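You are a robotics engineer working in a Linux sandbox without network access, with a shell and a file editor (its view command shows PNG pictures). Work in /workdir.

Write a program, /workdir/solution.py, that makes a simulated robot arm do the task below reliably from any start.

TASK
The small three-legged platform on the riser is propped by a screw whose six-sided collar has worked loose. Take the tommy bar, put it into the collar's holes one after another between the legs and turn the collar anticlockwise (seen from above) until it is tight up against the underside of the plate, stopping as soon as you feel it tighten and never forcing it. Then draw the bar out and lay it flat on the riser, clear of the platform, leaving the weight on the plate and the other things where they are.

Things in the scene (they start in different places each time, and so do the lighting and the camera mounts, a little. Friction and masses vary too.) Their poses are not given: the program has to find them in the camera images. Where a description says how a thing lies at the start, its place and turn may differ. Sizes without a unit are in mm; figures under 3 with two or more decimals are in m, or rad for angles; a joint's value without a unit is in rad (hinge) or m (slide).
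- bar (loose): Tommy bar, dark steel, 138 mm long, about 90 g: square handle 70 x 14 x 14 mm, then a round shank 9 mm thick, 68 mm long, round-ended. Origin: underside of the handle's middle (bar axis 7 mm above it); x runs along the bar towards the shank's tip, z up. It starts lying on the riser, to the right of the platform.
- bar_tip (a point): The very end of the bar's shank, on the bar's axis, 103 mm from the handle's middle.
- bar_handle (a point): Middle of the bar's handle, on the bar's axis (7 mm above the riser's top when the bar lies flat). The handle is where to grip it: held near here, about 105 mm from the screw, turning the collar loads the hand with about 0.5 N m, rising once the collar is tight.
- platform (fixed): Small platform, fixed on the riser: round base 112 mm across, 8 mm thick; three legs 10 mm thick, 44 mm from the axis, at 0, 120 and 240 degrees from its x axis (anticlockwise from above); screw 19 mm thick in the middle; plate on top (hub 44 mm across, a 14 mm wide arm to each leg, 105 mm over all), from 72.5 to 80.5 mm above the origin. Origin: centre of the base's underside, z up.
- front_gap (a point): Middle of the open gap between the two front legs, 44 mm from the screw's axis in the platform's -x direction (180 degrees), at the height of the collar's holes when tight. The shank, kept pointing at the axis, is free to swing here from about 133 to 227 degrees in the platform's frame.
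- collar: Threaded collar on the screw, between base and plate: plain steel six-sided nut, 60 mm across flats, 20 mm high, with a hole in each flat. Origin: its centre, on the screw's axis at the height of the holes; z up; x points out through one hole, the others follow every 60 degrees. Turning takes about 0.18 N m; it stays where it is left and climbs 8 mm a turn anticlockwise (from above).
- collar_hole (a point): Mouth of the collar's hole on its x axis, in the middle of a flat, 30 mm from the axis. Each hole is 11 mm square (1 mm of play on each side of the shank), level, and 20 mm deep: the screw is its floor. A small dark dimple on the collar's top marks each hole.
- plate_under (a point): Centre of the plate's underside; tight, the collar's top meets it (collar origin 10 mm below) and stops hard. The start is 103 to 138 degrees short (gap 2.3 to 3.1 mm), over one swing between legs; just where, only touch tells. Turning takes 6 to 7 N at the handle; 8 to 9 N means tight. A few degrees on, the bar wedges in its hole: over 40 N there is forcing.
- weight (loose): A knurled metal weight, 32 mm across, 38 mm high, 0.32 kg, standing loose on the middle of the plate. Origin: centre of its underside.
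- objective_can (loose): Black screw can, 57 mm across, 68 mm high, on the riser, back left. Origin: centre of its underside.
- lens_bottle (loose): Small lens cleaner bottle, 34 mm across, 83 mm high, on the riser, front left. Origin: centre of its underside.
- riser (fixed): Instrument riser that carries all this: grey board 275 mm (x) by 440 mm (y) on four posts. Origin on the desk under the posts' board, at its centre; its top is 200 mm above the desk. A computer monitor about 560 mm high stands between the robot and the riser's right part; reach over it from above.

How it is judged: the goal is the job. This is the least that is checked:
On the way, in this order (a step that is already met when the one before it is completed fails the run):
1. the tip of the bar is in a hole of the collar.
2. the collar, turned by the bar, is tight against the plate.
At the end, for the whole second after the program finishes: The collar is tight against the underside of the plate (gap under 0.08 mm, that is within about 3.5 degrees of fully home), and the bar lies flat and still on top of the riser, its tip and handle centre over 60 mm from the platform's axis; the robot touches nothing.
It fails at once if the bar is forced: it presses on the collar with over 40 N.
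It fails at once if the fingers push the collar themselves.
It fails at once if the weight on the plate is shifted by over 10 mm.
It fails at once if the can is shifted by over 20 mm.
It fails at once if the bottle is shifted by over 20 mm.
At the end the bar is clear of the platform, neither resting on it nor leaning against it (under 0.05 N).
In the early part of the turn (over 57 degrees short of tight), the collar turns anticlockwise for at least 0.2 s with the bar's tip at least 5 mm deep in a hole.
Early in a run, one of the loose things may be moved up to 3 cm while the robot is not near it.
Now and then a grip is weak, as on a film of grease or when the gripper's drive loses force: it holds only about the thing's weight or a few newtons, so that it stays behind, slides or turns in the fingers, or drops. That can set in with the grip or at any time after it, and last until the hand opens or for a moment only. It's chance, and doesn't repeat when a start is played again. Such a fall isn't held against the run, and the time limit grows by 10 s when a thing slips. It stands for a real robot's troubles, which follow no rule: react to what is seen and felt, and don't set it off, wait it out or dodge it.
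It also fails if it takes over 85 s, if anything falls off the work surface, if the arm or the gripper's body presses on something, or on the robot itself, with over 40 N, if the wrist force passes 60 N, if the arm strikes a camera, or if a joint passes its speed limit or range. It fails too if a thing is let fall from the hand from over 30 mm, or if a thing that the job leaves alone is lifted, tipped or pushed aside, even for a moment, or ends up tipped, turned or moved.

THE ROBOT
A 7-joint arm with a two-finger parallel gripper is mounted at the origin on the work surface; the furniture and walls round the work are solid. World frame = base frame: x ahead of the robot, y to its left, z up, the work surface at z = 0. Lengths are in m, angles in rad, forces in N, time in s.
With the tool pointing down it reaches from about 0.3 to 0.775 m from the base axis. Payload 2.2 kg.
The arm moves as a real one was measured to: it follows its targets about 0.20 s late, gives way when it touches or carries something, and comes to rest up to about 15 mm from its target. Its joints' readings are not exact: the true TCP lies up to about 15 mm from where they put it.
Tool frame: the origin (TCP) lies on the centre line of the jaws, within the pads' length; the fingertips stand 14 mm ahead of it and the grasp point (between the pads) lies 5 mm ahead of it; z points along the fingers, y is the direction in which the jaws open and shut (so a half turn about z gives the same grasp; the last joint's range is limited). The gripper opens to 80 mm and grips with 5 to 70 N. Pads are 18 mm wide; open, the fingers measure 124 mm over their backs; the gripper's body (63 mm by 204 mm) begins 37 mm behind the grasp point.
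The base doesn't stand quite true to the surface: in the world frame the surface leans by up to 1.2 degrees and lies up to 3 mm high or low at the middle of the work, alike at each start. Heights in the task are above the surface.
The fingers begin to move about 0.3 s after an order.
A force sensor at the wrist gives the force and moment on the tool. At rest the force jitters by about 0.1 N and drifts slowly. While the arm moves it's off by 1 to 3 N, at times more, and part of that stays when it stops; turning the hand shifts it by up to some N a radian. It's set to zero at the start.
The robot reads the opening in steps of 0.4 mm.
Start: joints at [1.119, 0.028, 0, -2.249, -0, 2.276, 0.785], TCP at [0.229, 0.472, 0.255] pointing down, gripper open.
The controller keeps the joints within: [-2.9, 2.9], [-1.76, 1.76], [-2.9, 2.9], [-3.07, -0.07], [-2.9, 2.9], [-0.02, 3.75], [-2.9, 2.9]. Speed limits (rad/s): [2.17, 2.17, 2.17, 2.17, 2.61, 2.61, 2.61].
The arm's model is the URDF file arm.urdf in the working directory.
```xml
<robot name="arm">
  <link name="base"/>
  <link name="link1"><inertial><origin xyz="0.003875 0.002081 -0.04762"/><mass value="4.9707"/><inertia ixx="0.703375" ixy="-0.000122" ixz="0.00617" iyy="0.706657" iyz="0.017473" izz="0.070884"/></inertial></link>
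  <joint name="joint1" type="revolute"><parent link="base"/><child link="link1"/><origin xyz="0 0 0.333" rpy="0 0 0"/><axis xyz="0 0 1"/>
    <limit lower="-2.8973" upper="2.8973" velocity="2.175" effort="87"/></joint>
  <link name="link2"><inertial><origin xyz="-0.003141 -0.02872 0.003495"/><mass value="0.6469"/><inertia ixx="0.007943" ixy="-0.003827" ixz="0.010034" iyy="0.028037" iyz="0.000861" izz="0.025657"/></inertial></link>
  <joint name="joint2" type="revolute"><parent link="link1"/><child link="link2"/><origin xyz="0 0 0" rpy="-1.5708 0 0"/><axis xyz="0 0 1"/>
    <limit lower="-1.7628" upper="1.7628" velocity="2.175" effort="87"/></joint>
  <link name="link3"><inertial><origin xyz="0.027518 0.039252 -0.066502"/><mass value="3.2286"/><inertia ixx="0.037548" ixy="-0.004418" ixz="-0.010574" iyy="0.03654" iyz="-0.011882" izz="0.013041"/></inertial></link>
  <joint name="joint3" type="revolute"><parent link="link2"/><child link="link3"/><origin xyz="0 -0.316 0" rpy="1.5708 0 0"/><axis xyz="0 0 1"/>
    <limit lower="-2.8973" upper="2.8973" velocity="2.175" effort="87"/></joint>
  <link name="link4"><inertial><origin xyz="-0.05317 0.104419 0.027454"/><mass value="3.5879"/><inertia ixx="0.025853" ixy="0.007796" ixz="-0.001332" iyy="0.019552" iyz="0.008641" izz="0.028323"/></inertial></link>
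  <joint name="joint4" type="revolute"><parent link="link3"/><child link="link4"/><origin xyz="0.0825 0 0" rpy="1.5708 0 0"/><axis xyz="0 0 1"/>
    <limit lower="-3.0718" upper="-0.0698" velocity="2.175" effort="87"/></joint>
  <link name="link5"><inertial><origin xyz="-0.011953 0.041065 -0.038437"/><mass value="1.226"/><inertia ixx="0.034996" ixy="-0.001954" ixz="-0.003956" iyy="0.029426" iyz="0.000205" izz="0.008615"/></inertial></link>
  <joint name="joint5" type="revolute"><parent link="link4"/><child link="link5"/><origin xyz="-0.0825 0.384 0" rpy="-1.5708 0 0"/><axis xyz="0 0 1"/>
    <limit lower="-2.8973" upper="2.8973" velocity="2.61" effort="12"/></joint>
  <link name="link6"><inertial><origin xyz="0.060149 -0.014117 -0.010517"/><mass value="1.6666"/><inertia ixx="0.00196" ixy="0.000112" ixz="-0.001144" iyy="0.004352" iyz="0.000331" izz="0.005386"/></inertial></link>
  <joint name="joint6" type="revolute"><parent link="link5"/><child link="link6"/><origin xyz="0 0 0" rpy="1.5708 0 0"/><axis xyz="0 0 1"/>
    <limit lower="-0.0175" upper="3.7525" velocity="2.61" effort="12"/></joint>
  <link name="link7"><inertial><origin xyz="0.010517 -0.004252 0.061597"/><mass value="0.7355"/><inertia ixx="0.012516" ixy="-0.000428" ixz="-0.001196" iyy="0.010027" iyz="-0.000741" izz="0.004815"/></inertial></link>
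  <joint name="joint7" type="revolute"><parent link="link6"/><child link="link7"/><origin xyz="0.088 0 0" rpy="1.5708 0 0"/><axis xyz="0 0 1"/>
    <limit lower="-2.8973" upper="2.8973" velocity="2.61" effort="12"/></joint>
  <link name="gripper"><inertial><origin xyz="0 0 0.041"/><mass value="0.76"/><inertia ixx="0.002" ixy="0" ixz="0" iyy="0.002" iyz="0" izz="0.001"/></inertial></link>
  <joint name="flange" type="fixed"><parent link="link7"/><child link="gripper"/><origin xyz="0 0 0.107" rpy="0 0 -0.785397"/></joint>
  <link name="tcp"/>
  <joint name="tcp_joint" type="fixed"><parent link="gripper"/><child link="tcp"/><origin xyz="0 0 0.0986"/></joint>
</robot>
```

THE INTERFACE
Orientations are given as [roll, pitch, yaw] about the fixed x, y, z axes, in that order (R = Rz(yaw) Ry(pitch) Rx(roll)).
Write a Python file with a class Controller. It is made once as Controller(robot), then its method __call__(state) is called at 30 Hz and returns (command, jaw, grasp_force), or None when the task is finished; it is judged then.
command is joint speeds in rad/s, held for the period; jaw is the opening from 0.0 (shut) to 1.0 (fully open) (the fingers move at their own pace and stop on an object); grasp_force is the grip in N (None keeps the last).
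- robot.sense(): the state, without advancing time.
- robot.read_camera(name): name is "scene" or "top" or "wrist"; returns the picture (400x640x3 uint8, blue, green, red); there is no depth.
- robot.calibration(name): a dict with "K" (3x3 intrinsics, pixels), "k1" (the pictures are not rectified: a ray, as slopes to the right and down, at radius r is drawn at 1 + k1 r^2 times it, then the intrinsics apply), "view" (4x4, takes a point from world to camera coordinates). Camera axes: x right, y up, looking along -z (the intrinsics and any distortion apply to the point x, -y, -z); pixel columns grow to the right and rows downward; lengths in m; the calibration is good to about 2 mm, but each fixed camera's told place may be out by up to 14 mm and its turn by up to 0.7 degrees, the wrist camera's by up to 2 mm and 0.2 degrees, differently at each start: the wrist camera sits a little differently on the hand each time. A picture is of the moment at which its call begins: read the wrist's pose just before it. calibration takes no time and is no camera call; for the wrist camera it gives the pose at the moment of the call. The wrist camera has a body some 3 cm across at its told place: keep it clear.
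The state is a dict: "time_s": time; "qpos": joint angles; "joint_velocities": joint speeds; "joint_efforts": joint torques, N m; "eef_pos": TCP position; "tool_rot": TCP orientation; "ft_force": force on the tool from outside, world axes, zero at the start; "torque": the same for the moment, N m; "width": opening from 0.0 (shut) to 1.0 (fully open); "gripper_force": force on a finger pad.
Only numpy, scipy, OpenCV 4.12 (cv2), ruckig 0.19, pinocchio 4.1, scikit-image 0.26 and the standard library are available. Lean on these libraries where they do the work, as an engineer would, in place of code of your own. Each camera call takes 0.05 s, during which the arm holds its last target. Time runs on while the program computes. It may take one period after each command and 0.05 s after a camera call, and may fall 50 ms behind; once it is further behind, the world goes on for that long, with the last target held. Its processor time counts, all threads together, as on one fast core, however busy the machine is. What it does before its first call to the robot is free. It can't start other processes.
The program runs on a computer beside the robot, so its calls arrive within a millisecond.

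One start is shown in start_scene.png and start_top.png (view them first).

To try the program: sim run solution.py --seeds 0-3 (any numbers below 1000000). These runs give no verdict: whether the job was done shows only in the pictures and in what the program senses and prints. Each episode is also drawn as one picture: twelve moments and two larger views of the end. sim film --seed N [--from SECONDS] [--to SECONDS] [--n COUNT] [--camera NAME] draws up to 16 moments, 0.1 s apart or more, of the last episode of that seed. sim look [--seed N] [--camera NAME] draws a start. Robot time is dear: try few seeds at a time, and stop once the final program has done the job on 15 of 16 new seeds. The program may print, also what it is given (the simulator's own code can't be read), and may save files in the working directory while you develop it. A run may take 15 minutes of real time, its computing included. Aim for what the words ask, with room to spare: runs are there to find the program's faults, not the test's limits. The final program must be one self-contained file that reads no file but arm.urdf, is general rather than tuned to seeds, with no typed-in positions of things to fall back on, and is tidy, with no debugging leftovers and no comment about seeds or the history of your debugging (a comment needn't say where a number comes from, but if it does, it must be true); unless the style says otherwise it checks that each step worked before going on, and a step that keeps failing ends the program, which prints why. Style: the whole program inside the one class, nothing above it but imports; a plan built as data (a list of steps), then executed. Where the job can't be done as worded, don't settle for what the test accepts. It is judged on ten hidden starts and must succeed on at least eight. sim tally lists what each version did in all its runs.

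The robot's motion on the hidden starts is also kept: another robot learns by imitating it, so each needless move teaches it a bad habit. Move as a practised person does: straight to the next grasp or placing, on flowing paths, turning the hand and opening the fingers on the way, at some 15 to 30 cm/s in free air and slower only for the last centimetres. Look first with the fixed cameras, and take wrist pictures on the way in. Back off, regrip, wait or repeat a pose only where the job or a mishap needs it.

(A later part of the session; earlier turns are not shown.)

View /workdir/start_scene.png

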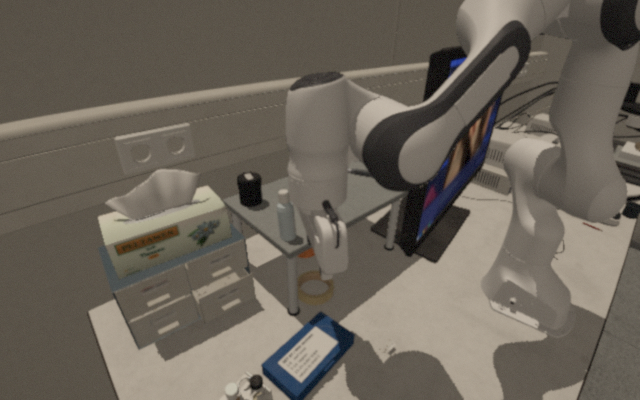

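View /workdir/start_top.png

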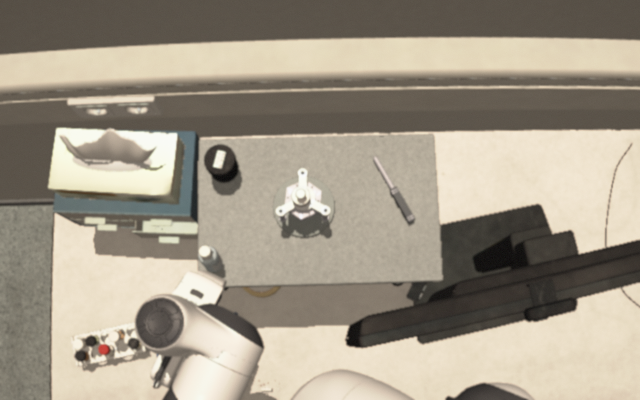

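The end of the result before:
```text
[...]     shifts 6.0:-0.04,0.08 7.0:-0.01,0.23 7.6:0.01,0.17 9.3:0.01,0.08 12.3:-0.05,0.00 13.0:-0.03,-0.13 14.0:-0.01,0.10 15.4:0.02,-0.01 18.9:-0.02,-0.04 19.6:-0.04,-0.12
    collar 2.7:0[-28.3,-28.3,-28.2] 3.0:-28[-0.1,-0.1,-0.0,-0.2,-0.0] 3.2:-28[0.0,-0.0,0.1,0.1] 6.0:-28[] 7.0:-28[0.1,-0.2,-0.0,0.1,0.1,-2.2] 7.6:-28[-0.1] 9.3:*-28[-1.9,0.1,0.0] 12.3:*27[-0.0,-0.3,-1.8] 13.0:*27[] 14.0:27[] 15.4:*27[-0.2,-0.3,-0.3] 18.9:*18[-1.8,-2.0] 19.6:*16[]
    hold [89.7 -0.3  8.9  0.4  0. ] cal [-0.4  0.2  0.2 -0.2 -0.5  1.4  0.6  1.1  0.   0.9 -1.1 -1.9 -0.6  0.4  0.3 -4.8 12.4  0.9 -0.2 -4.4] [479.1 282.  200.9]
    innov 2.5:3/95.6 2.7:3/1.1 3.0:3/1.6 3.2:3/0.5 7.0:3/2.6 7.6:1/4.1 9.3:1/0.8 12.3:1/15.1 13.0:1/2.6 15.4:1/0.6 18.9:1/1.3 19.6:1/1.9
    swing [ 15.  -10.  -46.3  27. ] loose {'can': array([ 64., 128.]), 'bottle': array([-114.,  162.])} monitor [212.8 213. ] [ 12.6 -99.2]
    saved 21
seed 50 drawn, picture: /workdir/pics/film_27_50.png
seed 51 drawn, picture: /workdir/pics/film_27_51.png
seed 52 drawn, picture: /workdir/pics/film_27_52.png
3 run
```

```bash
cd /workdir && cat > dev/a50.py <<'EOF'
import pickle,cv2,numpy as np
rows=[]
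for n,ts in((23,(5.6,6.1,7.1)),(22,(4.4,6.6,7.1))):
    log,pics,_=pickle.load(open('dev/runs/%03d.pkl'%n,'rb'))
    print([(round(p['st']['time_s'],2),p['name']) for p in pics][:16])
    rows.append(np.hstack([min((p for p in pics if p['name']=='wrist'),key=lambda p:abs(p['st']['time_s']-t))['im'] for t in ts]))
    for l in log:
        t=l['st']['time_s']
        if 5.2<t<7.4 and n==22: print('%.2f w %.1f f %.1f'%(t,80*l['st']['width'],l['st']['gripper_force']),l['st']['ft_force'].round(1),(1e3*l['tip'][:3,3]).round(1))
cv2.imwrite('dev/w.png',np.vstack(rows))
EOF
python dev/a50.py
```

View /workdir/dev/w.png

```text
[(0.0, 'top'), (2.38, 'wrist'), (2.59, 'wrist'), (2.81, 'wrist'), (3.02, 'wrist'), (3.24, 'wrist'), (3.49, 'wrist'), (4.44, 'wrist'), (5.36, 'top'), (5.67, 'wrist'), (6.12, 'wrist'), (7.11, 'wrist'), (7.19, 'wrist'), (11.24, 'wrist'), (11.93, 'wrist'), (13.21, 'wrist')]
[(0.0, 'top'), (2.37, 'wrist'), (2.58, 'wrist'), (2.8, 'wrist'), (3.02, 'wrist'), (3.23, 'wrist'), (3.48, 'wrist'), (4.4, 'wrist'), (4.85, 'wrist'), (6.37, 'top'), (6.68, 'wrist'), (7.13, 'wrist'), (7.22, 'wrist'), (10.0, 'wrist'), (10.68, 'wrist'), (11.97, 'wrist')]
5.23 w 40.1 f 0.0 [0.2 0.2 0.2] [574.1 137.7 269.9]
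5.27 w 40.1 f 0.0 [0.1 0.  0.4] [574.1 137.7 269.9]
5.30 w 40.1 f 0.0 [0.  0.2 0.4] [574.1 137.8 269.8]
5.33 w 40.1 f 0.0 [-0.1  0.2  0.2] [574.1 137.9 269.8]
5.37 w 40.1 f 0.0 [0.  0.2 0.2] [574.1 138.  269.8]
5.40 w 40.1 f 0.0 [0.1 0.2 0.2] [574.1 138.1 269.8]
5.43 w 40.1 f 0.0 [0.2 0.2 0.3] [574.  138.2 269.8]
5.47 w 40.1 f 0.0 [-0.1  0.2  0.4] [573.9 138.3 269.7]
5.50 w 40.1 f 0.0 [-0.  -0.2  0.9] [573.8 138.5 269.4]
5.53 w 40.1 f 0.0 [-0.2 -0.1  0.5] [573.6 138.6 268.7]
5.57 w 40.1 f 0.0 [-0.2 -0.2  0.9] [573.5 138.8 267.5]
5.60 w 40.1 f 0.0 [-0.9 -0.4  0.8] [573.5 138.9 265.9]
5.63 w 40.1 f 0.0 [-0.7 -0.1  0.5] [573.4 139.  263.9]
5.67 w 40.1 f 0.0 [-0.2  0.1  1.1] [573.4 139.  261.4]
5.70 w 40.1 f 0.0 [-0.4  0.4  0.5] [573.4 139.1 258.5]
5.73 w 40.1 f 0.0 [0.1 0.7 0.5] [573.4 139.1 255.3]
5.77 w 40.1 f 0.0 [0.  0.1 0.4] [573.3 139.2 251.9]
5.80 w 40.1 f 0.0 [0.2 0.1 0. ] [573.3 139.2 248.2]
5.83 w 40.1 f 0.0 [ 0.4 -0.2 -0.5] [573.3 139.2 244.4]
5.87 w 40.1 f 0.0 [-0.1 -0.  -0.9] [573.3 139.2 240.6]
5.90 w 40.1 f 0.0 [-0.6  0.5 -0.4] [573.3 139.2 236.7]
5.93 w 40.1 f 0.0 [-0.4  0.1 -0.2] [573.3 139.2 232.9]
5.97 w 40.1 f 0.0 [-0.4  0.1 -0.5] [573.3 139.2 229.3]
6.00 w 40.1 f 0.0 [-1.2  0.5 -0.3] [573.3 139.2 225.8]
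6.03 w 40.1 f 0.0 [-0.3  0.2 -0.5] [573.2 139.1 222.5]
6.07 w 40.1 f 0.0 [-0.3  0.3 -0.1] [573.2 139.1 219.5]
6.10 w 40.1 f 0.0 [-0.1  0.2 -0. ] [573.2 139.1 216.8]
6.13 w 40.1 f 0.0 [-0.4  0.2 -0.6] [573.2 139.1 214.4]
6.17 w 40.1 f 0.0 [-0.4 -0.  -0.5] [573.2 139.1 212.4]
6.20 w 40.1 f 0.0 [ 0.3  0.  -0.4] [573.2 139.  210.8]
6.23 w 40.1 f 0.0 [ 0.2 -0.1 -0.4] [573.2 139.  209.5]
6.27 w 40.1 f 0.0 [ 0.1 -0.2 -0.2] [573.1 139.  208.6]
6.30 w 40.1 f 0.0 [ 0.1 -0.  -0.2] [573.1 139.  208. ]
6.33 w 39.0 f 0.0 [0.1 0.  0. ] [573.1 139.  207.6]
6.37 w 36.8 f 0.0 [0.1 0.  0.2] [573.1 139.  207.4]
6.45 w 29.4 f 0.0 [0.1 0.  0.2] [573.1 139.  207.2]
6.48 w 26.0 f 0.0 [0.1 0.  0.2] [573.1 139.  207.1]
6.52 w 22.7 f 0.0 [0.1 0.  0.2] [573.1 139.  207. ]
6.55 w 19.3 f 0.0 [0.  0.2 0.1] [573.1 139.  207. ]
6.58 w 16.0 f 0.0 [-0.1  0.1  0.3] [573.1 139.  207. ]
6.62 w 13.4 f 70.1 [0.2 0.1 0.1] [573.1 139.  207. ]
6.65 w 13.4 f 70.0 [-0.1  0.2  0.9] [573.1 139.  207. ]
6.68 w 13.4 f 70.0 [-0.   0.2  0.7] [573.  139.6 207.4]
6.77 w 13.4 f 70.0 [0.1 0.  0.7] [573.  139.6 207.4]
6.80 w 13.4 f 70.0 [0.  0.2 0.7] [573.  139.6 207.4]
6.83 w 13.4 f 70.0 [0.  0.2 0.6] [573.  139.6 207.4]
6.87 w 13.4 f 70.0 [ 0.2  0.  -0.1] [573.  139.6 207.4]
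6.90 w 13.4 f 70.0 [ 0.2  0.2 -1.2] [573.  139.6 207.6]
6.93 w 13.8 f 29.5 [ 0.1  0.3 -1.5] [573.1 139.6 208.3]
6.97 w 13.8 f 9.9 [ 0.2  0.1 -2.4] [573.2 139.8 209.7]
7.00 w 13.8 f 6.6 [ 0.3  0.3 -1.9] [573.2 140.  211.9]
7.03 w 13.4 f 70.0 [ 0.3  0.2 -1.9] [573.2 140.2 215.1]
7.07 w 13.4 f 70.0 [ 0.7  0.4 -1.5] [573.1 140.4 219.1]
7.10 w 13.4 f 70.0 [-0.  -0.2 -1.4] [573.  140.5 224. ]
7.13 w 13.4 f 70.0 [-0.1 -0.2 -1.7] [573.  140.6 229.7]
7.22 w 13.4 f 70.0 [-0.4  0.3 -0.6] [572.8 140.6 247.1]
7.30 w 13.4 f 70.0 [0.1 0.2 0.1] [573.3 140.4 267.4]
7.33 w 13.4 f 70.0 [-0.1 -0.4  1.3] [573.6 140.2 274.7]
7.37 w 13.4 f 70.0 [-0.  -0.1 -0.1] [574.  139.9 281.3]
```

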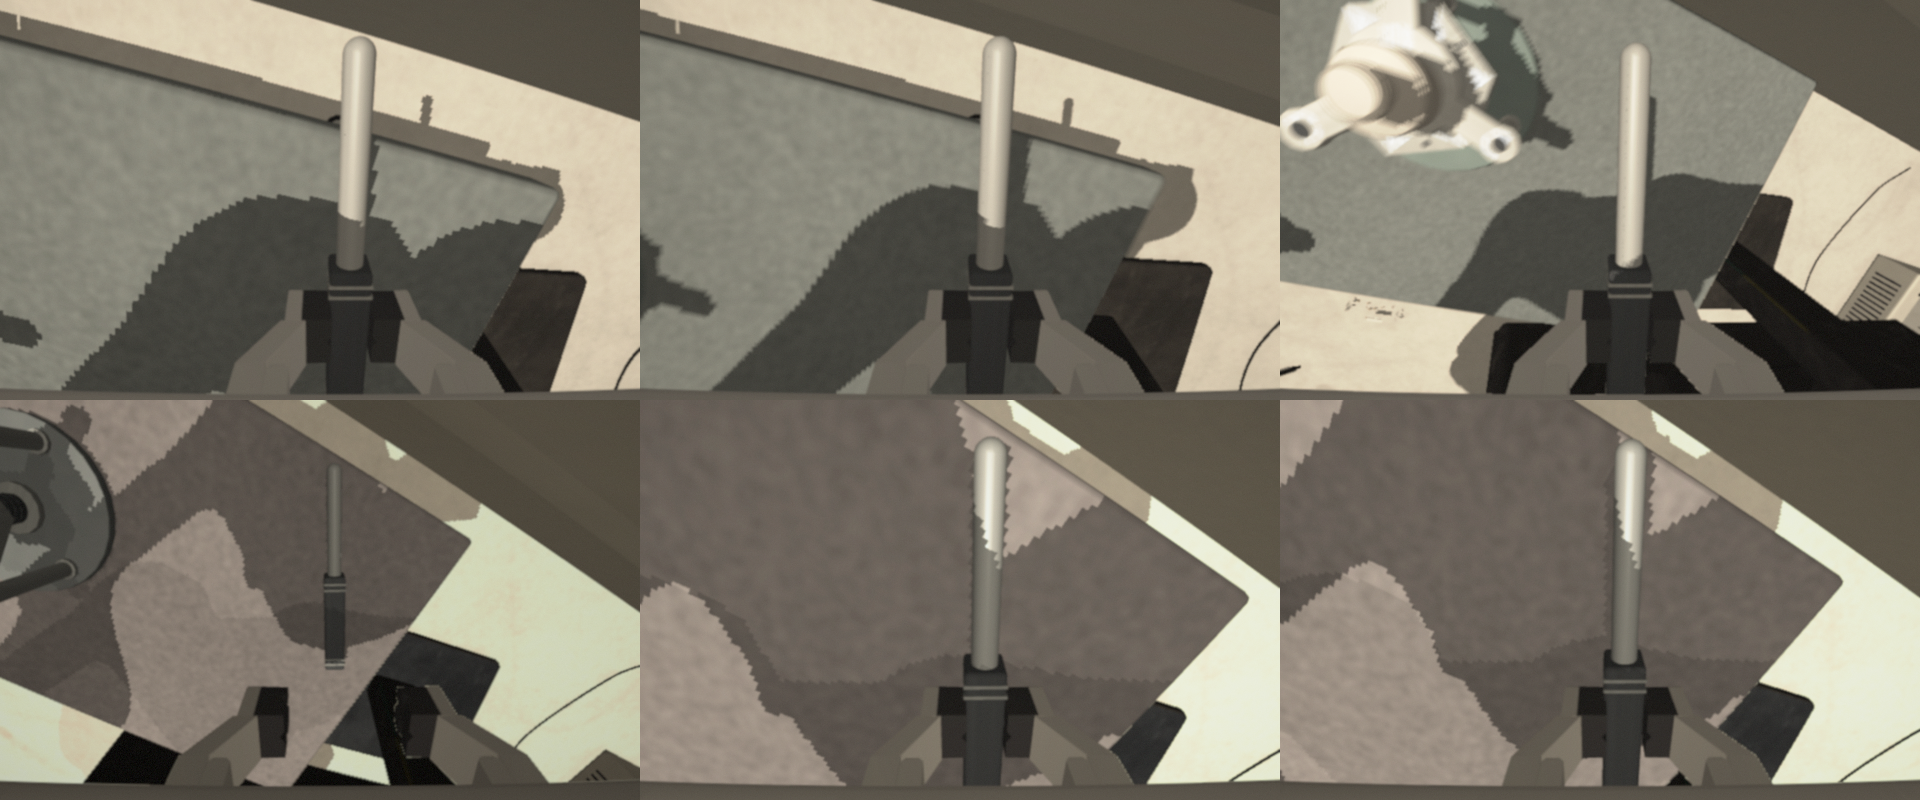

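```bash
cd /workdir && cat > dev/a51.py <<'EOF'
import pickle,cv2,numpy as np
np.set_printoptions(precision=2,suppress=True,linewidth=200)
log,pics,_=pickle.load(open('dev/runs/023.pkl','rb'))
for l in log:
    t=l['st']['time_s']
    if 5.4<t<7.6: print('%.2f w %.1f f %.1f'%(t,80*l['st']['width'],l['st']['gripper_force']),l['st']['ft_force'].round(1),l['load'][3:],(1e3*l['tip'][:3,3]).round(1),(1e3*l['st']['eef_pos']).round(0),'%.3f'%np.abs(l['err']).max())
EOF
python dev/a51.py; sim film --seed 50 --from 5.8 --to 7.3 --n 6 --camera top; sim film --seed 50 --from 5.8 --to 7.3 --n 6 --camera scene
```

```text
5.44 w 29.4 f 0.0 [0.4 0.1 0. ] [-0.04 -0.08 -0.01] [603.1 114.8 208.2] [519.  89. 225.] 0.002
5.47 w 26.0 f 0.0 [0.3 0.2 0.1] [-0.05 -0.09 -0.  ] [603.1 114.9 208.2] [519.  89. 225.] 0.002
5.51 w 22.7 f 0.0 [0.3 0.1 0.1] [-0.05 -0.08 -0.  ] [603.1 115.  208.2] [519.  89. 225.] 0.001
5.54 w 19.3 f 0.0 [0.4 0.3 0.1] [-0.05 -0.08 -0.01] [603.  115.1 208.2] [519.  89. 225.] 0.001
5.58 w 16.0 f 0.9 [0.2 0.8 0.6] [ 0.01 -0.07 -0.01] [603.  115.2 208.1] [519.  89. 225.] 0.001
5.61 w 13.4 f 70.1 [0.3 0.1 0. ] [-0.03 -0.08 -0.  ] [603.  115.4 208.1] [519.  89. 225.] 0.001
5.64 w 13.4 f 70.0 [0.2 0.  0.8] [-0.04 -0.08 -0.01] [603.  115.4 208.1] [519.  89. 225.] 0.001
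5.67 w 13.4 f 70.0 [0.3 0.1 1. ] [-0.05 -0.08 -0.01] [603.2 114.1 208.4] [519.  89. 225.] 0.001
5.76 w 13.4 f 70.0 [0.3 0.2 0.9] [-0.05 -0.08 -0.01] [603.2 114.1 208.4] [519.  89. 225.] 0.001
5.79 w 13.4 f 70.0 [0.3 0.1 0.9] [-0.05 -0.09 -0.02] [603.2 114.1 208.4] [519.  89. 225.] 0.001
5.83 w 13.4 f 70.0 [0.3 0.1 1. ] [-0.05 -0.09 -0.02] [603.2 114.1 208.4] [519.  89. 225.] 0.001
5.86 w 13.4 f 70.0 [ 0.3 -0.2 -0.1] [-0.06 -0.1  -0.01] [603.2 114.1 208.5] [519.  89. 225.] 0.002
5.89 w 13.4 f 70.0 [ 0.1  0.1 -1.6] [-0.05 -0.09 -0.01] [603.2 114.1 208.6] [519.  89. 225.] 0.002
5.92 w 13.4 f 70.0 [ 0.1 -0.2 -2.1] [-0.06 -0.1  -0.02] [603.3 114.1 209.1] [519.  89. 226.] 0.003
5.96 w 13.4 f 70.0 [ 0.5  0.2 -2.5] [-0.05 -0.1  -0.01] [603.3 114.2 210.3] [519.  89. 227.] 0.005
5.99 w 13.4 f 70.0 [ 0.5 -0.1 -2.4] [-0.05 -0.09 -0.02] [603.3 114.3 212.3] [519.  89. 229.] 0.006
6.03 w 13.4 f 70.0 [ 0.3 -0.1 -2.4] [-0.05 -0.1  -0.01] [603.3 114.4 215.2] [519.  90. 232.] 0.007
6.06 w 13.4 f 70.0 [ 0.1 -0.1 -2. ] [-0.06 -0.09 -0.02] [603.2 114.5 219.1] [519.  90. 236.] 0.008
6.09 w 13.4 f 70.0 [-0.4  0.4 -2.3] [-0.06 -0.09 -0.01] [603.2 114.6 223.9] [519.  90. 240.] 0.009
6.12 w 13.4 f 70.0 [ 0.3 -0.1 -1.9] [-0.05 -0.09 -0.01] [603.2 114.7 229.6] [519.  90. 246.] 0.009
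6.21 w 13.4 f 70.0 [-0.3 -0.4 -3. ] [-0.05 -0.07 -0.02] [603.1 114.7 247.1] [519.  90. 264.] 0.009
6.24 w 13.4 f 70.0 [-0.7  0.6 -1.8] [-0.05 -0.06 -0.02] [603.1 114.7 255.4] [519.  90. 272.] 0.010
6.28 w 13.4 f 70.0 [0.2 1.2 0.6] [-0.05 -0.07 -0.02] [603.4 114.6 263.5] [519.  90. 280.] 0.011
6.31 w 13.4 f 70.0 [ 3.   0.1 -7.3] [-0.12 -0.02 -0.01] [603.7 114.6 270.9] [520.  90. 287.] 0.010
6.34 w 13.4 f 70.0 [ 1.6 -0.3 -8.2] [-0.16  0.14 -0.01] [602.8 114.8 276.3] [519.  91. 293.] 0.009
6.38 w 13.4 f 70.0 [-3.3 -0.8 -7.6] [-0.27  0.67 -0.04] [601.4 115.2 280.7] [518.  91. 298.] 0.013
6.41 w 13.4 f 70.0 [ 0.1 -1.1 -3.6] [-0.23  0.49 -0.04] [599.  114.8 285. ] [515.  91. 304.] 0.017
6.44 w 13.4 f 70.0 [ 0.3 -0.4 -3. ] [-0.21  0.29 -0.03] [598.4 115.2 291.4] [515.  91. 310.] 0.018
6.47 w 13.4 f 70.0 [ 0.2 -0.5 -2.6] [-0.2   0.13 -0.03] [598.  116.3 298.8] [514.  92. 317.] 0.017
6.51 w 13.4 f 70.0 [-0.2 -1.9 -1.8] [-0.19  0.03 -0.03] [597.4 118.2 306.7] [514.  94. 325.] 0.015
6.54 w 13.4 f 70.0 [ 1.2 -0.8 -1.1] [-0.18 -0.05 -0.02] [596.3 120.9 314.4] [513.  97. 332.] 0.015
6.58 w 13.4 f 70.0 [ 0.4 -0.6  0.4] [-0.18 -0.1  -0.01] [594.6 124.2 321.7] [511. 100. 339.] 0.015
6.61 w 13.4 f 70.0 [ 1.2 -0.8  1. ] [-0.16 -0.15 -0.  ] [592.1 128.1 328. ] [509. 104. 345.] 0.014
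6.64 w 13.4 f 70.0 [-0.2 -0.3  1.2] [-0.16 -0.15 -0.01] [589.1 132.6 333.1] [506. 108. 350.] 0.013
6.67 w 13.4 f 70.0 [ 1.5 -0.6 -0.2] [-0.18 -0.19 -0.01] [585.4 137.7 336.9] [502. 113. 353.] 0.011
6.71 w 13.4 f 70.0 [ 0.8 -0.7  0.1] [-0.16 -0.18 -0.01] [581.  143.6 339.3] [498. 118. 356.] 0.008
6.74 w 13.4 f 70.0 [0.4 0.3 0.1] [-0.15 -0.17 -0.01] [576.2 149.9 340.6] [493. 124. 357.] 0.006
6.78 w 13.4 f 70.0 [ 0.5 -0.2 -0.2] [-0.13 -0.16 -0.02] [571.1 156.5 340.9] [488. 131. 358.] 0.007
6.81 w 13.4 f 70.0 [ 1.9 -0.2 -0.3] [-0.12 -0.15 -0.02] [565.7 163.4 340.6] [483. 137. 358.] 0.008
6.84 w 13.4 f 70.0 [0.4 0.2 0.7] [-0.1  -0.14 -0.02] [560.1 170.5 340.1] [478. 144. 357.] 0.008
6.88 w 13.4 f 70.0 [ 0.8  0.3 -0.5] [-0.08 -0.13 -0.02] [554.3 177.6 339.6] [472. 150. 357.] 0.009
6.91 w 13.4 f 70.0 [ 0.6 -0.7 -0.4] [-0.07 -0.13 -0.02] [548.4 184.8 339.2] [467. 157. 357.] 0.009
6.94 w 13.4 f 70.0 [ 0.9 -0.7 -1.3] [-0.06 -0.12 -0.01] [542.4 191.9 338.8] [461. 164. 356.] 0.009
6.97 w 13.4 f 70.0 [ 0.7 -0.8 -1.4] [-0.06 -0.12 -0.02] [536.4 199.  338.5] [455. 171. 356.] 0.009
7.01 w 13.4 f 70.0 [ 0.7 -0.6 -0.7] [-0.05 -0.12 -0.02] [530.3 206.  338.4] [449. 177. 356.] 0.009
7.04 w 13.4 f 70.0 [-0.1 -0.3 -1.3] [-0.04 -0.12 -0.02] [524.2 212.9 338.3] [443. 184. 356.] 0.009
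7.08 w 13.4 f 70.0 [-0.6  0.4 -1.6] [-0.03 -0.11 -0.02] [518.2 219.7 338.4] [437. 190. 356.] 0.009
7.11 w 13.4 f 70.0 [-0.6  1.  -1. ] [-0.03 -0.1  -0.02] [512.2 226.2 338.5] [432. 197. 356.] 0.008
7.19 w 13.4 f 70.0 [ 1.1 -0.1 -1.1] [-0.05 -0.11 -0.02] [497.8 242.2 338.1] [418. 212. 356.] 0.007
7.28 w 13.4 f 70.0 [ 0.5  1.5 -2.2] [-0.03 -0.1  -0.02] [484.7 256.8 337.7] [405. 226. 356.] 0.006
7.31 w 13.4 f 70.0 [-1.1  1.6 -1.6] [ 0.   -0.07 -0.02] [480.2 261.8 337.6] [401. 230. 356.] 0.005
7.34 w 13.4 f 70.0 [-1.3  2.2 -1.5] [ 0.03 -0.06 -0.03] [476.2 266.  337.5] [397. 234. 356.] 0.004
7.38 w 13.4 f 70.0 [-0.7  1.3 -2.1] [ 0.03 -0.06 -0.02] [472.8 269.4 337.5] [394. 238. 356.] 0.006
7.41 w 13.4 f 70.0 [-1.3  1.7 -1.7] [ 0.03 -0.05 -0.03] [469.9 272.  337.5] [391. 240. 356.] 0.006
7.44 w 13.4 f 70.0 [-1.7  1.7 -1.1] [ 0.06 -0.02 -0.04] [467.7 274.1 337.4] [389. 242. 356.] 0.005
7.47 w 13.4 f 70.0 [-1.7  1.5 -1.4] [ 0.07  0.   -0.04] [466.4 275.3 337.4] [387. 243. 356.] 0.005
7.51 w 13.4 f 70.0 [-0.7  0.8 -1.4] [ 0.05 -0.01 -0.05] [465.9 275.8 337.5] [387. 244. 356.] 0.005
7.54 w 13.4 f 70.0 [-0.   0.2 -1.5] [ 0.02 -0.05 -0.04] [465.8 275.7 337.6] [387. 244. 356.] 0.005
7.58 w 13.4 f 70.0 [-0.1 -0.1 -1.3] [-0.02 -0.08 -0.04] [465.7 275.7 337.6] [387. 244. 356.] 0.005
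picture: /workdir/pics/part_3_50.png
picture: /workdir/pics/part_4_50.png
```

View /workdir/pics/part_3_50.png

View /workdir/pics/part_4_50.png

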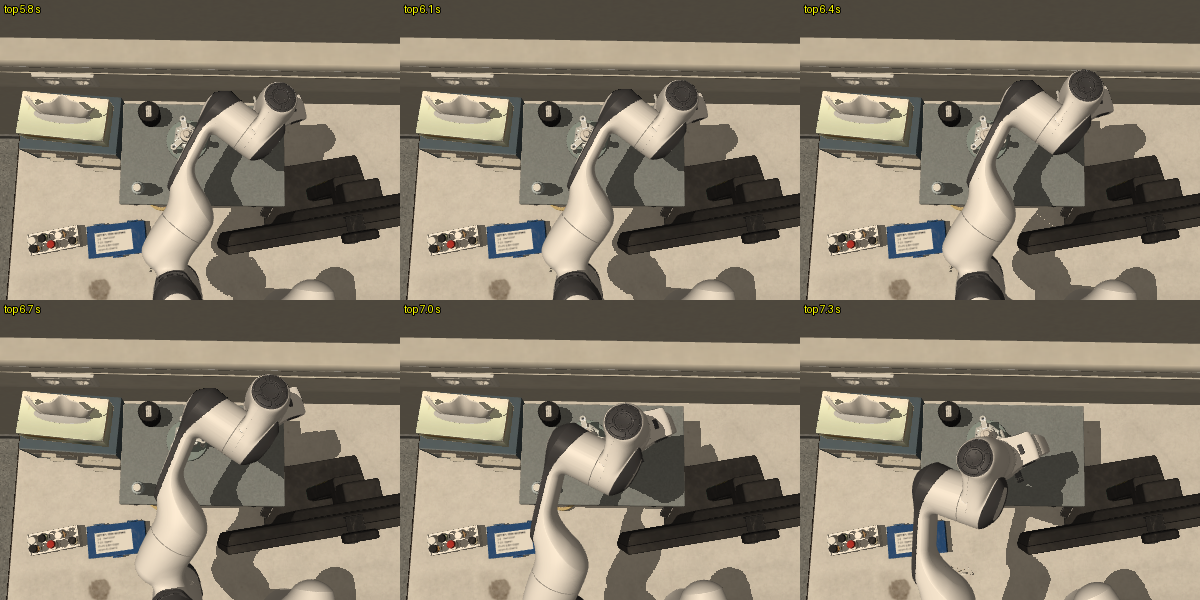

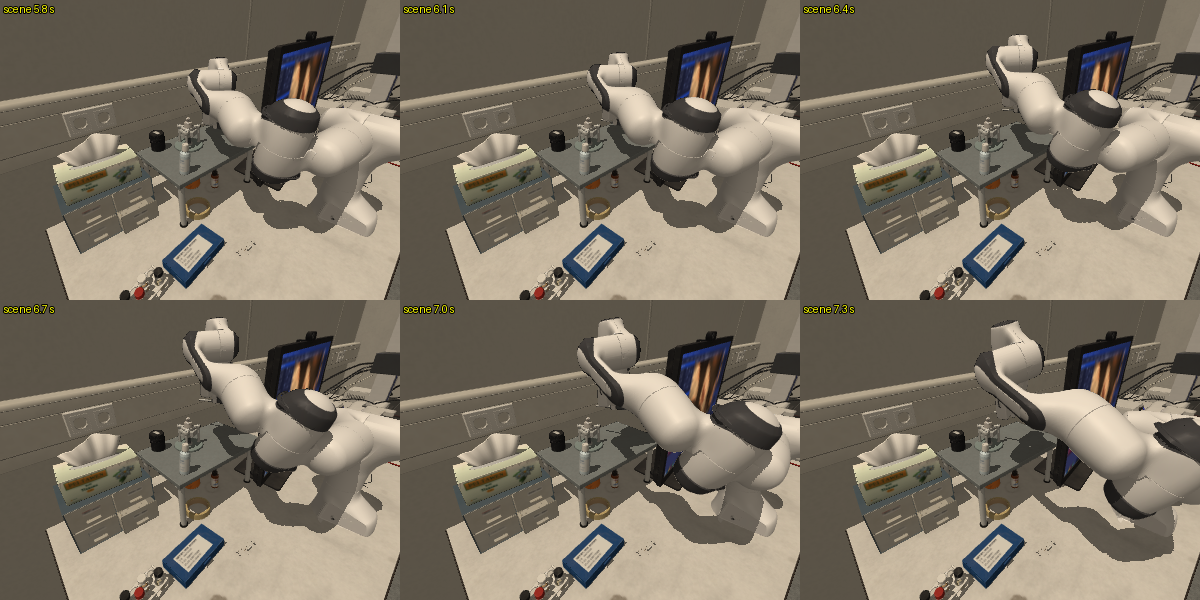

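```bash
cd /workdir && cat dev/a32.py; ls dev | head -100; cat > dev/a52.py <<'EOF'
import pickle,cv2,numpy as np
np.set_printoptions(precision=2,suppress=True,linewidth=200)
log,pics,(wm,ta)=pickle.load(open('dev/runs/023.pkl','rb'))
print(wm)
for l in log[::2]:
    t=l['st']['time_s']
    if 3.4<t<5.4 or 8.2<t<11.3: print('%.2f w %.1f f %.1f'%(t,80*l['st']['width'],l['st']['gripper_force']),l['st']['ft_force'].round(1),l['load'][3:],(1e3*l['tip'][:3,3]).round(1),(1e3*l['st']['eef_pos']).round(0),'%.3f'%np.abs(l['err']).max())
cv2.imwrite('dev/w.png',cv2.resize(pics[0]['im'],None,fx=2.5,fy=2.5,interpolation=cv2.INTER_CUBIC))
print(pics[0]['c'], np.linalg.inv(pics[0]['c']['view']))
EOF
python dev/a52.py
```

View /workdir/dev/w.png

View /workdir/start_scene.png

```text
from dev.show import *
import time,re,os
np.set_printoptions(precision=0,suppress=True,linewidth=220)
src=open('solution.py').read().replace("fine[last[best]]))","fine[last[best]],room[best]))").replace("self.last_heading = max(","self.last_heading,self.room = max(")
for a,b in zip(sys.argv[1::2],sys.argv[2::2]): assert a in src;src=src.replace(a,b)
g={};exec(src,g);C=g['Controller']
pr=pickle.load(open(glob.glob('dev/probe_*.pkl')[0],'rb'));cal=pr['top'][1]
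if not os.path.exists('dev/starts.pkl'):
    out=[]
    for f in ['pics/look_%d.png'%k for k in range(1,41)]:
        c=C(None);v=c.View(cv2.imread(f,0).astype(np.float32),cal['K'],cal['k1'],pin.SE3(np.diag([1.,-1,-1,1])@cal['view']))
        fd=c._find_legs(v,c._under_camera(v,.2805),(.3,.45),.001);c.top_axis=np.r_[fd[0][:2],.2];c.cal=np.r_[np.zeros(15),c.top_axis,fd[1],0]
        b=c._find_bar(v,c.axis+[0,-.17,.007],.14);e,w=c._find_monitor(v);c._see_loose_things(v)
        sh=np.array([.2157,.211])-e;c.cal[15:17]+=sh
        out.append((f,c.cal,(b[0]-c.top_axis,b[1]),c.loose))
    pickle.dump(out,open('dev/starts.pkl','wb'))
R=[]
for f,cal,bar,loose in pickle.load(open('dev/starts.pkl','rb')):
    c=C(None);c.cal=cal;c.bar=bar;c.loose=loose;c.monitor=np.array([.2157,.211])-c.axis[:2],np.array([np.sin(.157),-np.cos(.157)])
    try: gr,op=c._choose_place(c.bar)
    except Exception as e: print(f,e);continue
    c.goal=gr;P=c._pose(gr);t=time.process_time();c._choose_swing();t=time.process_time()-t
    c._choose_place(c.bar,c._hold_at(.015));c._choose_place(c.bar,gr['hold'])
    R.append((c.room,'%s %s yaw %.0f bar %s %.0f grip %.0f open %.0f mon %.0f hand %.0f | lean,first,last %s room %.1f %.0fms'%(f[10:13],c.axis[:2]*1e3,np.degrees(cal[18]),bar[0][:2]*1e3,np.degrees(bar[1]),gr['hold'][0]*1e3,op*1e3,1e3*c._monitor_room(P),1e3*c._hand_room(P,op,np.vstack(c._balls())),np.degrees([c.lean,c.lean_from,c.first_heading,c.last_heading]),c.room*1e3,t*1e3)))
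for r in sorted(R): print(r[1])
a1.py
a10.py
a11.py
a12.py
a13.py
a14.py
a15.py
a16.py
a17.py
a18.py
a19.py
a2.py
a20.py
a21.py
a22.py
a23.py
a24.py
a25.py
a26.py
a27.py
a28.py
a29.py
a3.py
a30.py
a31.py
a32.py
a33.py
a4.py
a5.py
a50.py
a51.py
a6.py
a7.py
a8.py
a9.py
arm.py
b2.png
b3.png
c2.py
c3.py
c4.py
c5.py
col.py
e1.py
e10.py
e11.py
e12.py
e13.py
e14.py
e15.py
e16.py
e2.py
e3.py
e4.py
e5.py
e50.py
e6.py
e7.py
e8.py
e9.py
ed.py
ex1.pkl
ex1.py
fake.py
go.sh
hA.py
hB.py
hC.py
hD.py
k1.py
obs.pkl
part1.py
probe.py
probe_1799213181755.pkl
runs
s.png
show.py
solution_ctx2.py
starts.pkl
t.png
t1.py
t2.png
t2.py
trial.py
tune.py
u.py
v4.py
v5.py
w.png
wrap.py
[[ 0.   -0.94 -0.35  0.08]
 [ 1.    0.    0.   -0.01]
 [-0.   -0.35  0.94 -0.08]
 [ 0.    0.    0.    1.  ]]
3.42 w 40.1 f 0.0 [-0.1  0.2 -0.2] [-0.06 -0.11 -0.01] [548.4 187.5 353.1] [466. 162. 371.] 0.009
3.49 w 40.1 f 0.0 [0.3 0.4 0.2] [-0.02 -0.1  -0.02] [550.8 174.6 352.2] [468. 149. 370.] 0.010
3.61 w 40.1 f 0.0 [ 0.9 -0.4  0. ] [-0.06 -0.1  -0.01] [555.2 149.  352.3] [472. 124. 371.] 0.013
3.67 w 40.1 f 0.0 [0.4 0.6 0.1] [-0.09 -0.09 -0.01] [557.4 135.9 352.5] [474. 111. 371.] 0.013
3.74 w 40.1 f 0.0 [ 0.5 -0.  -0.6] [-0.11 -0.1  -0.01] [559.6 124.9 353. ] [476. 100. 371.] 0.013
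3.81 w 40.1 f 0.0 [ 0.2 -1.1  0. ] [-0.12 -0.09 -0.01] [561.9 116.2 353.8] [478.  91. 372.] 0.012
3.88 w 40.1 f 0.0 [ 0.1 -1.   0.3] [-0.13 -0.07 -0.01] [564.6 110.1 354.4] [481.  85. 373.] 0.011
3.94 w 40.1 f 0.0 [-0.5 -0.8  0.4] [-0.13 -0.07 -0.01] [567.9 106.6 354.4] [484.  82. 373.] 0.009
4.01 w 40.1 f 0.0 [ 0.2 -1.1  1.1] [-0.12 -0.07 -0.01] [571.7 105.4 353.5] [488.  80. 372.] 0.006
4.08 w 40.1 f 0.0 [ 0.3 -0.3  0.7] [-0.11 -0.08 -0.01] [576.1 106.1 351.4] [493.  81. 370.] 0.006
4.14 w 40.1 f 0.0 [0.7 0.3 1.1] [-0.09 -0.08 -0.01] [580.9 107.8 347.9] [498.  82. 366.] 0.006
4.21 w 40.1 f 0.0 [0.2 0.6 1. ] [-0.07 -0.08 -0.01] [585.7 109.8 342.9] [503.  84. 361.] 0.006
4.28 w 40.1 f 0.0 [0.7 0.6 0.7] [-0.06 -0.1  -0.02] [590.4 111.7 336.4] [507.  86. 354.] 0.006
4.34 w 40.1 f 0.0 [-0.1  0.7  0.3] [-0.05 -0.09 -0.02] [594.6 113.1 328.4] [511.  87. 346.] 0.006
4.41 w 40.1 f 0.0 [0.  0.2 0.9] [-0.05 -0.1  -0.02] [598.3 114.1 319.1] [515.  88. 337.] 0.006
4.53 w 40.1 f 0.0 [0.6 0.5 1.6] [-0.05 -0.13 -0.01] [602.6 115.3 299.5] [519.  88. 317.] 0.009
4.59 w 40.1 f 0.0 [ 0.1  0.5 -1.3] [-0.04 -0.14 -0.01] [603.5 115.7 286.8] [520.  89. 304.] 0.009
4.66 w 40.1 f 0.0 [ 0.2 -0.1  0.5] [-0.05 -0.1  -0.01] [603.4 116.  275.5] [520.  89. 293.] 0.010
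4.72 w 40.1 f 0.0 [-0.  -0.3 -0. ] [-0.05 -0.09 -0.02] [603.4 116.5 263.9] [520.  90. 281.] 0.009
4.79 w 40.1 f 0.0 [-0.7  0.3  0.1] [-0.04 -0.09 -0.02] [603.4 117.  252.3] [520.  90. 270.] 0.007
4.86 w 40.1 f 0.0 [-0.2  0.6 -1.5] [-0.04 -0.09 -0.02] [603.2 117.2 241.2] [520.  90. 258.] 0.006
4.92 w 40.1 f 0.0 [ 0.2  0.5 -0.6] [-0.04 -0.09 -0.02] [602.9 117.  231.3] [519.  90. 249.] 0.005
4.99 w 40.1 f 0.0 [-0.3  0.3 -0.7] [-0.04 -0.09 -0.02] [602.7 116.5 223.1] [519.  90. 240.] 0.004
5.06 w 40.1 f 0.0 [ 0.  -0.7 -0.4] [-0.04 -0.08 -0.02] [602.6 115.8 216.9] [519.  90. 234.] 0.003
5.12 w 40.1 f 0.0 [ 0.  -0.1 -0.4] [-0.05 -0.08 -0.02] [602.7 115.2 212.7] [519.  89. 230.] 0.002
5.19 w 40.1 f 0.0 [ 0.4  0.1 -0.8] [-0.05 -0.08 -0.01] [602.8 114.8 210. ] [519.  89. 227.] 0.002
5.26 w 40.1 f 0.0 [ 0.1  0.1 -0.4] [-0.06 -0.08 -0.01] [603.  114.5 208.7] [519.  88. 226.] 0.002
5.33 w 39.0 f 0.0 [0.2 0.2 0.1] [-0.05 -0.08 -0.01] [603.1 114.5 208.3] [519.  88. 225.] 0.002
8.24 w 13.4 f 70.0 [ 0.4  1.4 -1. ] [ 0.02 -0.06 -0.03] [490.7 248.5 337.1] [411. 218. 355.] 0.005
8.31 w 13.4 f 70.0 [-0.1  0.1 -1.3] [ 0.01 -0.06 -0.03] [500.3 237.9 337.1] [420. 208. 355.] 0.005
8.38 w 13.4 f 70.0 [-0.9  1.  -0.6] [-0.   -0.07 -0.02] [511.1 226.  337.2] [431. 197. 355.] 0.006
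8.44 w 13.4 f 70.0 [ 0.3  1.2 -1. ] [-0.01 -0.07 -0.02] [522.6 213.1 337.3] [442. 184. 355.] 0.005
8.51 w 13.4 f 70.0 [-0.7  1.1 -1.8] [-0.02 -0.1  -0.02] [534.5 199.5 337.5] [453. 171. 355.] 0.005
8.57 w 13.4 f 70.0 [-0.8  0.3 -1.2] [-0.04 -0.1  -0.02] [546.3 185.7 337.9] [465. 158. 356.] 0.006
8.64 w 13.4 f 70.0 [-0.3 -0.3 -0.9] [-0.06 -0.12 -0.02] [557.6 172.  338.5] [476. 145. 356.] 0.006
8.71 w 13.4 f 70.0 [-0.6  0.9  0.4] [-0.08 -0.13 -0.01] [568.1 159.  338.6] [486. 133. 356.] 0.006
8.78 w 13.4 f 70.0 [ 0.3  0.  -1. ] [-0.09 -0.14 -0.02] [577.5 147.1 337.7] [495. 121. 355.] 0.006
8.84 w 13.4 f 70.0 [ 0.6 -0.2 -1.3] [-0.11 -0.15 -0.02] [585.6 136.7 335.4] [503. 112. 353.] 0.006
8.91 w 13.4 f 70.0 [ 1.4 -0.8 -0.6] [-0.14 -0.19 -0.01] [592.1 128.1 331.6] [509. 103. 349.] 0.006
8.97 w 13.4 f 70.0 [ 0.2 -0.6 -1.3] [-0.14 -0.17 -0.01] [596.6 121.8 326.2] [513.  97. 343.] 0.005
9.04 w 13.4 f 70.1 [-5.6  0.8  1.7] [-0.05  0.26  0.05] [599.  117.9 319.2] [516.  93. 337.] 0.006
9.11 w 13.4 f 70.0 [-4.3 -0.2  1.9] [-0.01  0.5   0.07] [598.8 116.4 311.8] [516.  92. 330.] 0.014
9.18 w 13.4 f 70.0 [-4.2 -0.   2.1] [-0.02  0.64  0.07] [598.9 115.9 304. ] [515.  91. 322.] 0.015
9.24 w 13.4 f 70.0 [-4.9  0.4  2.5] [-0.01  0.77  0.08] [598.9 115.9 295.1] [515.  91. 313.] 0.013
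9.31 w 13.4 f 70.0 [-5.8  0.5  2.9] [0.01 0.87 0.1 ] [598.9 116.  285.1] [515.  91. 302.] 0.011
9.38 w 13.4 f 70.0 [-0.8 -0.6 -0.1] [-0.05  0.54  0.06] [599.6 116.1 274.2] [516.  91. 291.] 0.013
9.44 w 13.4 f 70.0 [-0.2  0.2 -0.9] [-0.05  0.17  0.02] [602.1 116.3 262.1] [518.  91. 279.] 0.015
9.51 w 13.4 f 70.0 [ 0.3  0.3 -2.1] [-0.04 -0.   -0.  ] [604.  116.3 249.5] [520.  91. 266.] 0.014
9.57 w 13.4 f 70.0 [ 0.1 -0.1 -1.4] [-0.03 -0.06 -0.01] [604.8 115.9 238.1] [521.  91. 255.] 0.012
9.64 w 13.4 f 70.0 [ 0.9  0.5 -1.4] [-0.05 -0.09 -0.02] [604.9 115.4 228.8] [521.  90. 246.] 0.009
9.71 w 13.4 f 70.0 [ 0.3  0.3 -1.1] [-0.05 -0.09 -0.01] [604.8 115.  221.9] [521.  90. 239.] 0.009
9.78 w 13.4 f 70.0 [ 0.5  0.6 -1.4] [-0.05 -0.09 -0.01] [604.5 114.9 217. ] [521.  90. 234.] 0.008
9.84 w 13.4 f 70.0 [ 0.1  0.7 -1.1] [-0.05 -0.09 -0.01] [604.3 115.1 213.8] [520.  90. 231.] 0.007
9.91 w 13.4 f 70.0 [ 0.  -0.  -1.3] [-0.05 -0.09 -0.01] [604.  115.5 211.7] [520.  90. 228.] 0.007
9.97 w 13.4 f 70.0 [ 0.2 -0.1 -0.6] [-0.04 -0.1  -0.02] [603.8 115.9 210.4] [520.  90. 227.] 0.008
10.04 w 13.4 f 70.0 [0.1 0.2 0. ] [-0.05 -0.12 -0.01] [603.8 116.  210.2] [520.  90. 227.] 0.008
10.11 w 13.4 f 70.0 [0.3 0.  0.1] [-0.06 -0.15 -0.01] [603.8 116.  210.2] [520.  91. 227.] 0.008
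10.18 w 16.7 f 0.0 [ 0.2  0.1 -0.2] [-0.05 -0.12 -0.01] [603.8 116.  210.2] [520.  90. 227.] 0.008
10.24 w 22.7 f 0.0 [-0.   0.2 -0.1] [-0.05 -0.09 -0.01] [603.7 115.9 210. ] [520.  90. 227.] 0.008
10.31 w 29.0 f 0.0 [ 0.1  0.2 -0.2] [-0.05 -0.09 -0.01] [603.7 115.9 209.8] [520.  90. 226.] 0.007
10.38 w 32.7 f 0.0 [ 0.3  0.2 -0.1] [-0.05 -0.09 -0.01] [603.6 115.8 209.6] [520.  90. 226.] 0.007
10.44 w 33.8 f 0.0 [ 0.3  0.3 -0.2] [-0.04 -0.09 -0.01] [603.6 115.7 209.4] [520.  90. 226.] 0.006
10.51 w 33.8 f 0.0 [ 0.3  0.6 -0.5] [-0.04 -0.09 -0.01] [603.6 115.7 209.4] [520.  90. 226.] 0.006
10.57 w 33.8 f 0.0 [ 0.1 -0.2 -1.1] [-0.04 -0.1  -0.01] [603.7 115.8 210.8] [520.  90. 227.] 0.005
10.64 w 33.8 f 0.0 [ 0.5 -0.4 -1. ] [-0.05 -0.1  -0.01] [603.5 116.1 214.8] [519.  91. 231.] 0.006
10.71 w 33.8 f 0.0 [-0.   0.8 -1. ] [-0.05 -0.09 -0.01] [603.3 116.4 221.4] [519.  91. 238.] 0.007
10.78 w 33.8 f 0.0 [-0.3  0.2 -0.2] [-0.05 -0.1  -0.01] [603.1 116.6 230.4] [519.  91. 247.] 0.007
10.84 w 33.8 f 0.0 [ 0.4 -0.2  0.4] [-0.05 -0.09 -0.02] [603.  116.7 240.9] [519.  92. 257.] 0.007
10.91 w 33.8 f 0.0 [ 0.3  0.4 -0.3] [-0.05 -0.09 -0.02] [603.  116.6 252. ] [519.  92. 269.] 0.007
10.97 w 33.8 f 0.0 [0.  0.5 0.1] [-0.05 -0.1  -0.01] [603.1 116.3 262.7] [519.  91. 279.] 0.008
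11.04 w 33.8 f 0.0 [ 0.5  0.2 -0. ] [-0.05 -0.1  -0.02] [603.3 115.9 272.3] [520.  91. 289.] 0.009
11.11 w 33.8 f 0.0 [ 0.4 -0.1  0.8] [-0.06 -0.1  -0.02] [603.3 115.3 280.1] [520.  91. 297.] 0.010
11.18 w 33.8 f 0.0 [ 0.4 -0.2  0.7] [-0.06 -0.1  -0.02] [603.3 114.9 285.8] [520.  90. 303.] 0.009
11.24 w 33.8 f 0.0 [-0.  -0.3  0.7] [-0.06 -0.1  -0.01] [603.2 115.3 289.1] [519.  90. 306.] 0.009
{'K': array([[714.78,   0.  , 323.55],
       [  0.  , 714.78, 202.11],
       [  0.  ,   0.  ,   1.  ]]), 'k1': -0.22558304812387542, 'view': array([[ 0.01, -1.  ,  0.02,  0.24],
       [ 0.99,  0.02,  0.15, -0.47],
       [-0.15,  0.02,  0.99, -1.45],
       [ 0.  ,  0.  ,  0.  ,  1.  ]])} [[ 0.01  0.99 -0.15  0.24]
 [-1.    0.02  0.02  0.28]
 [ 0.02  0.15  0.99  1.49]
 [ 0.    0.    0.    1.  ]]
```

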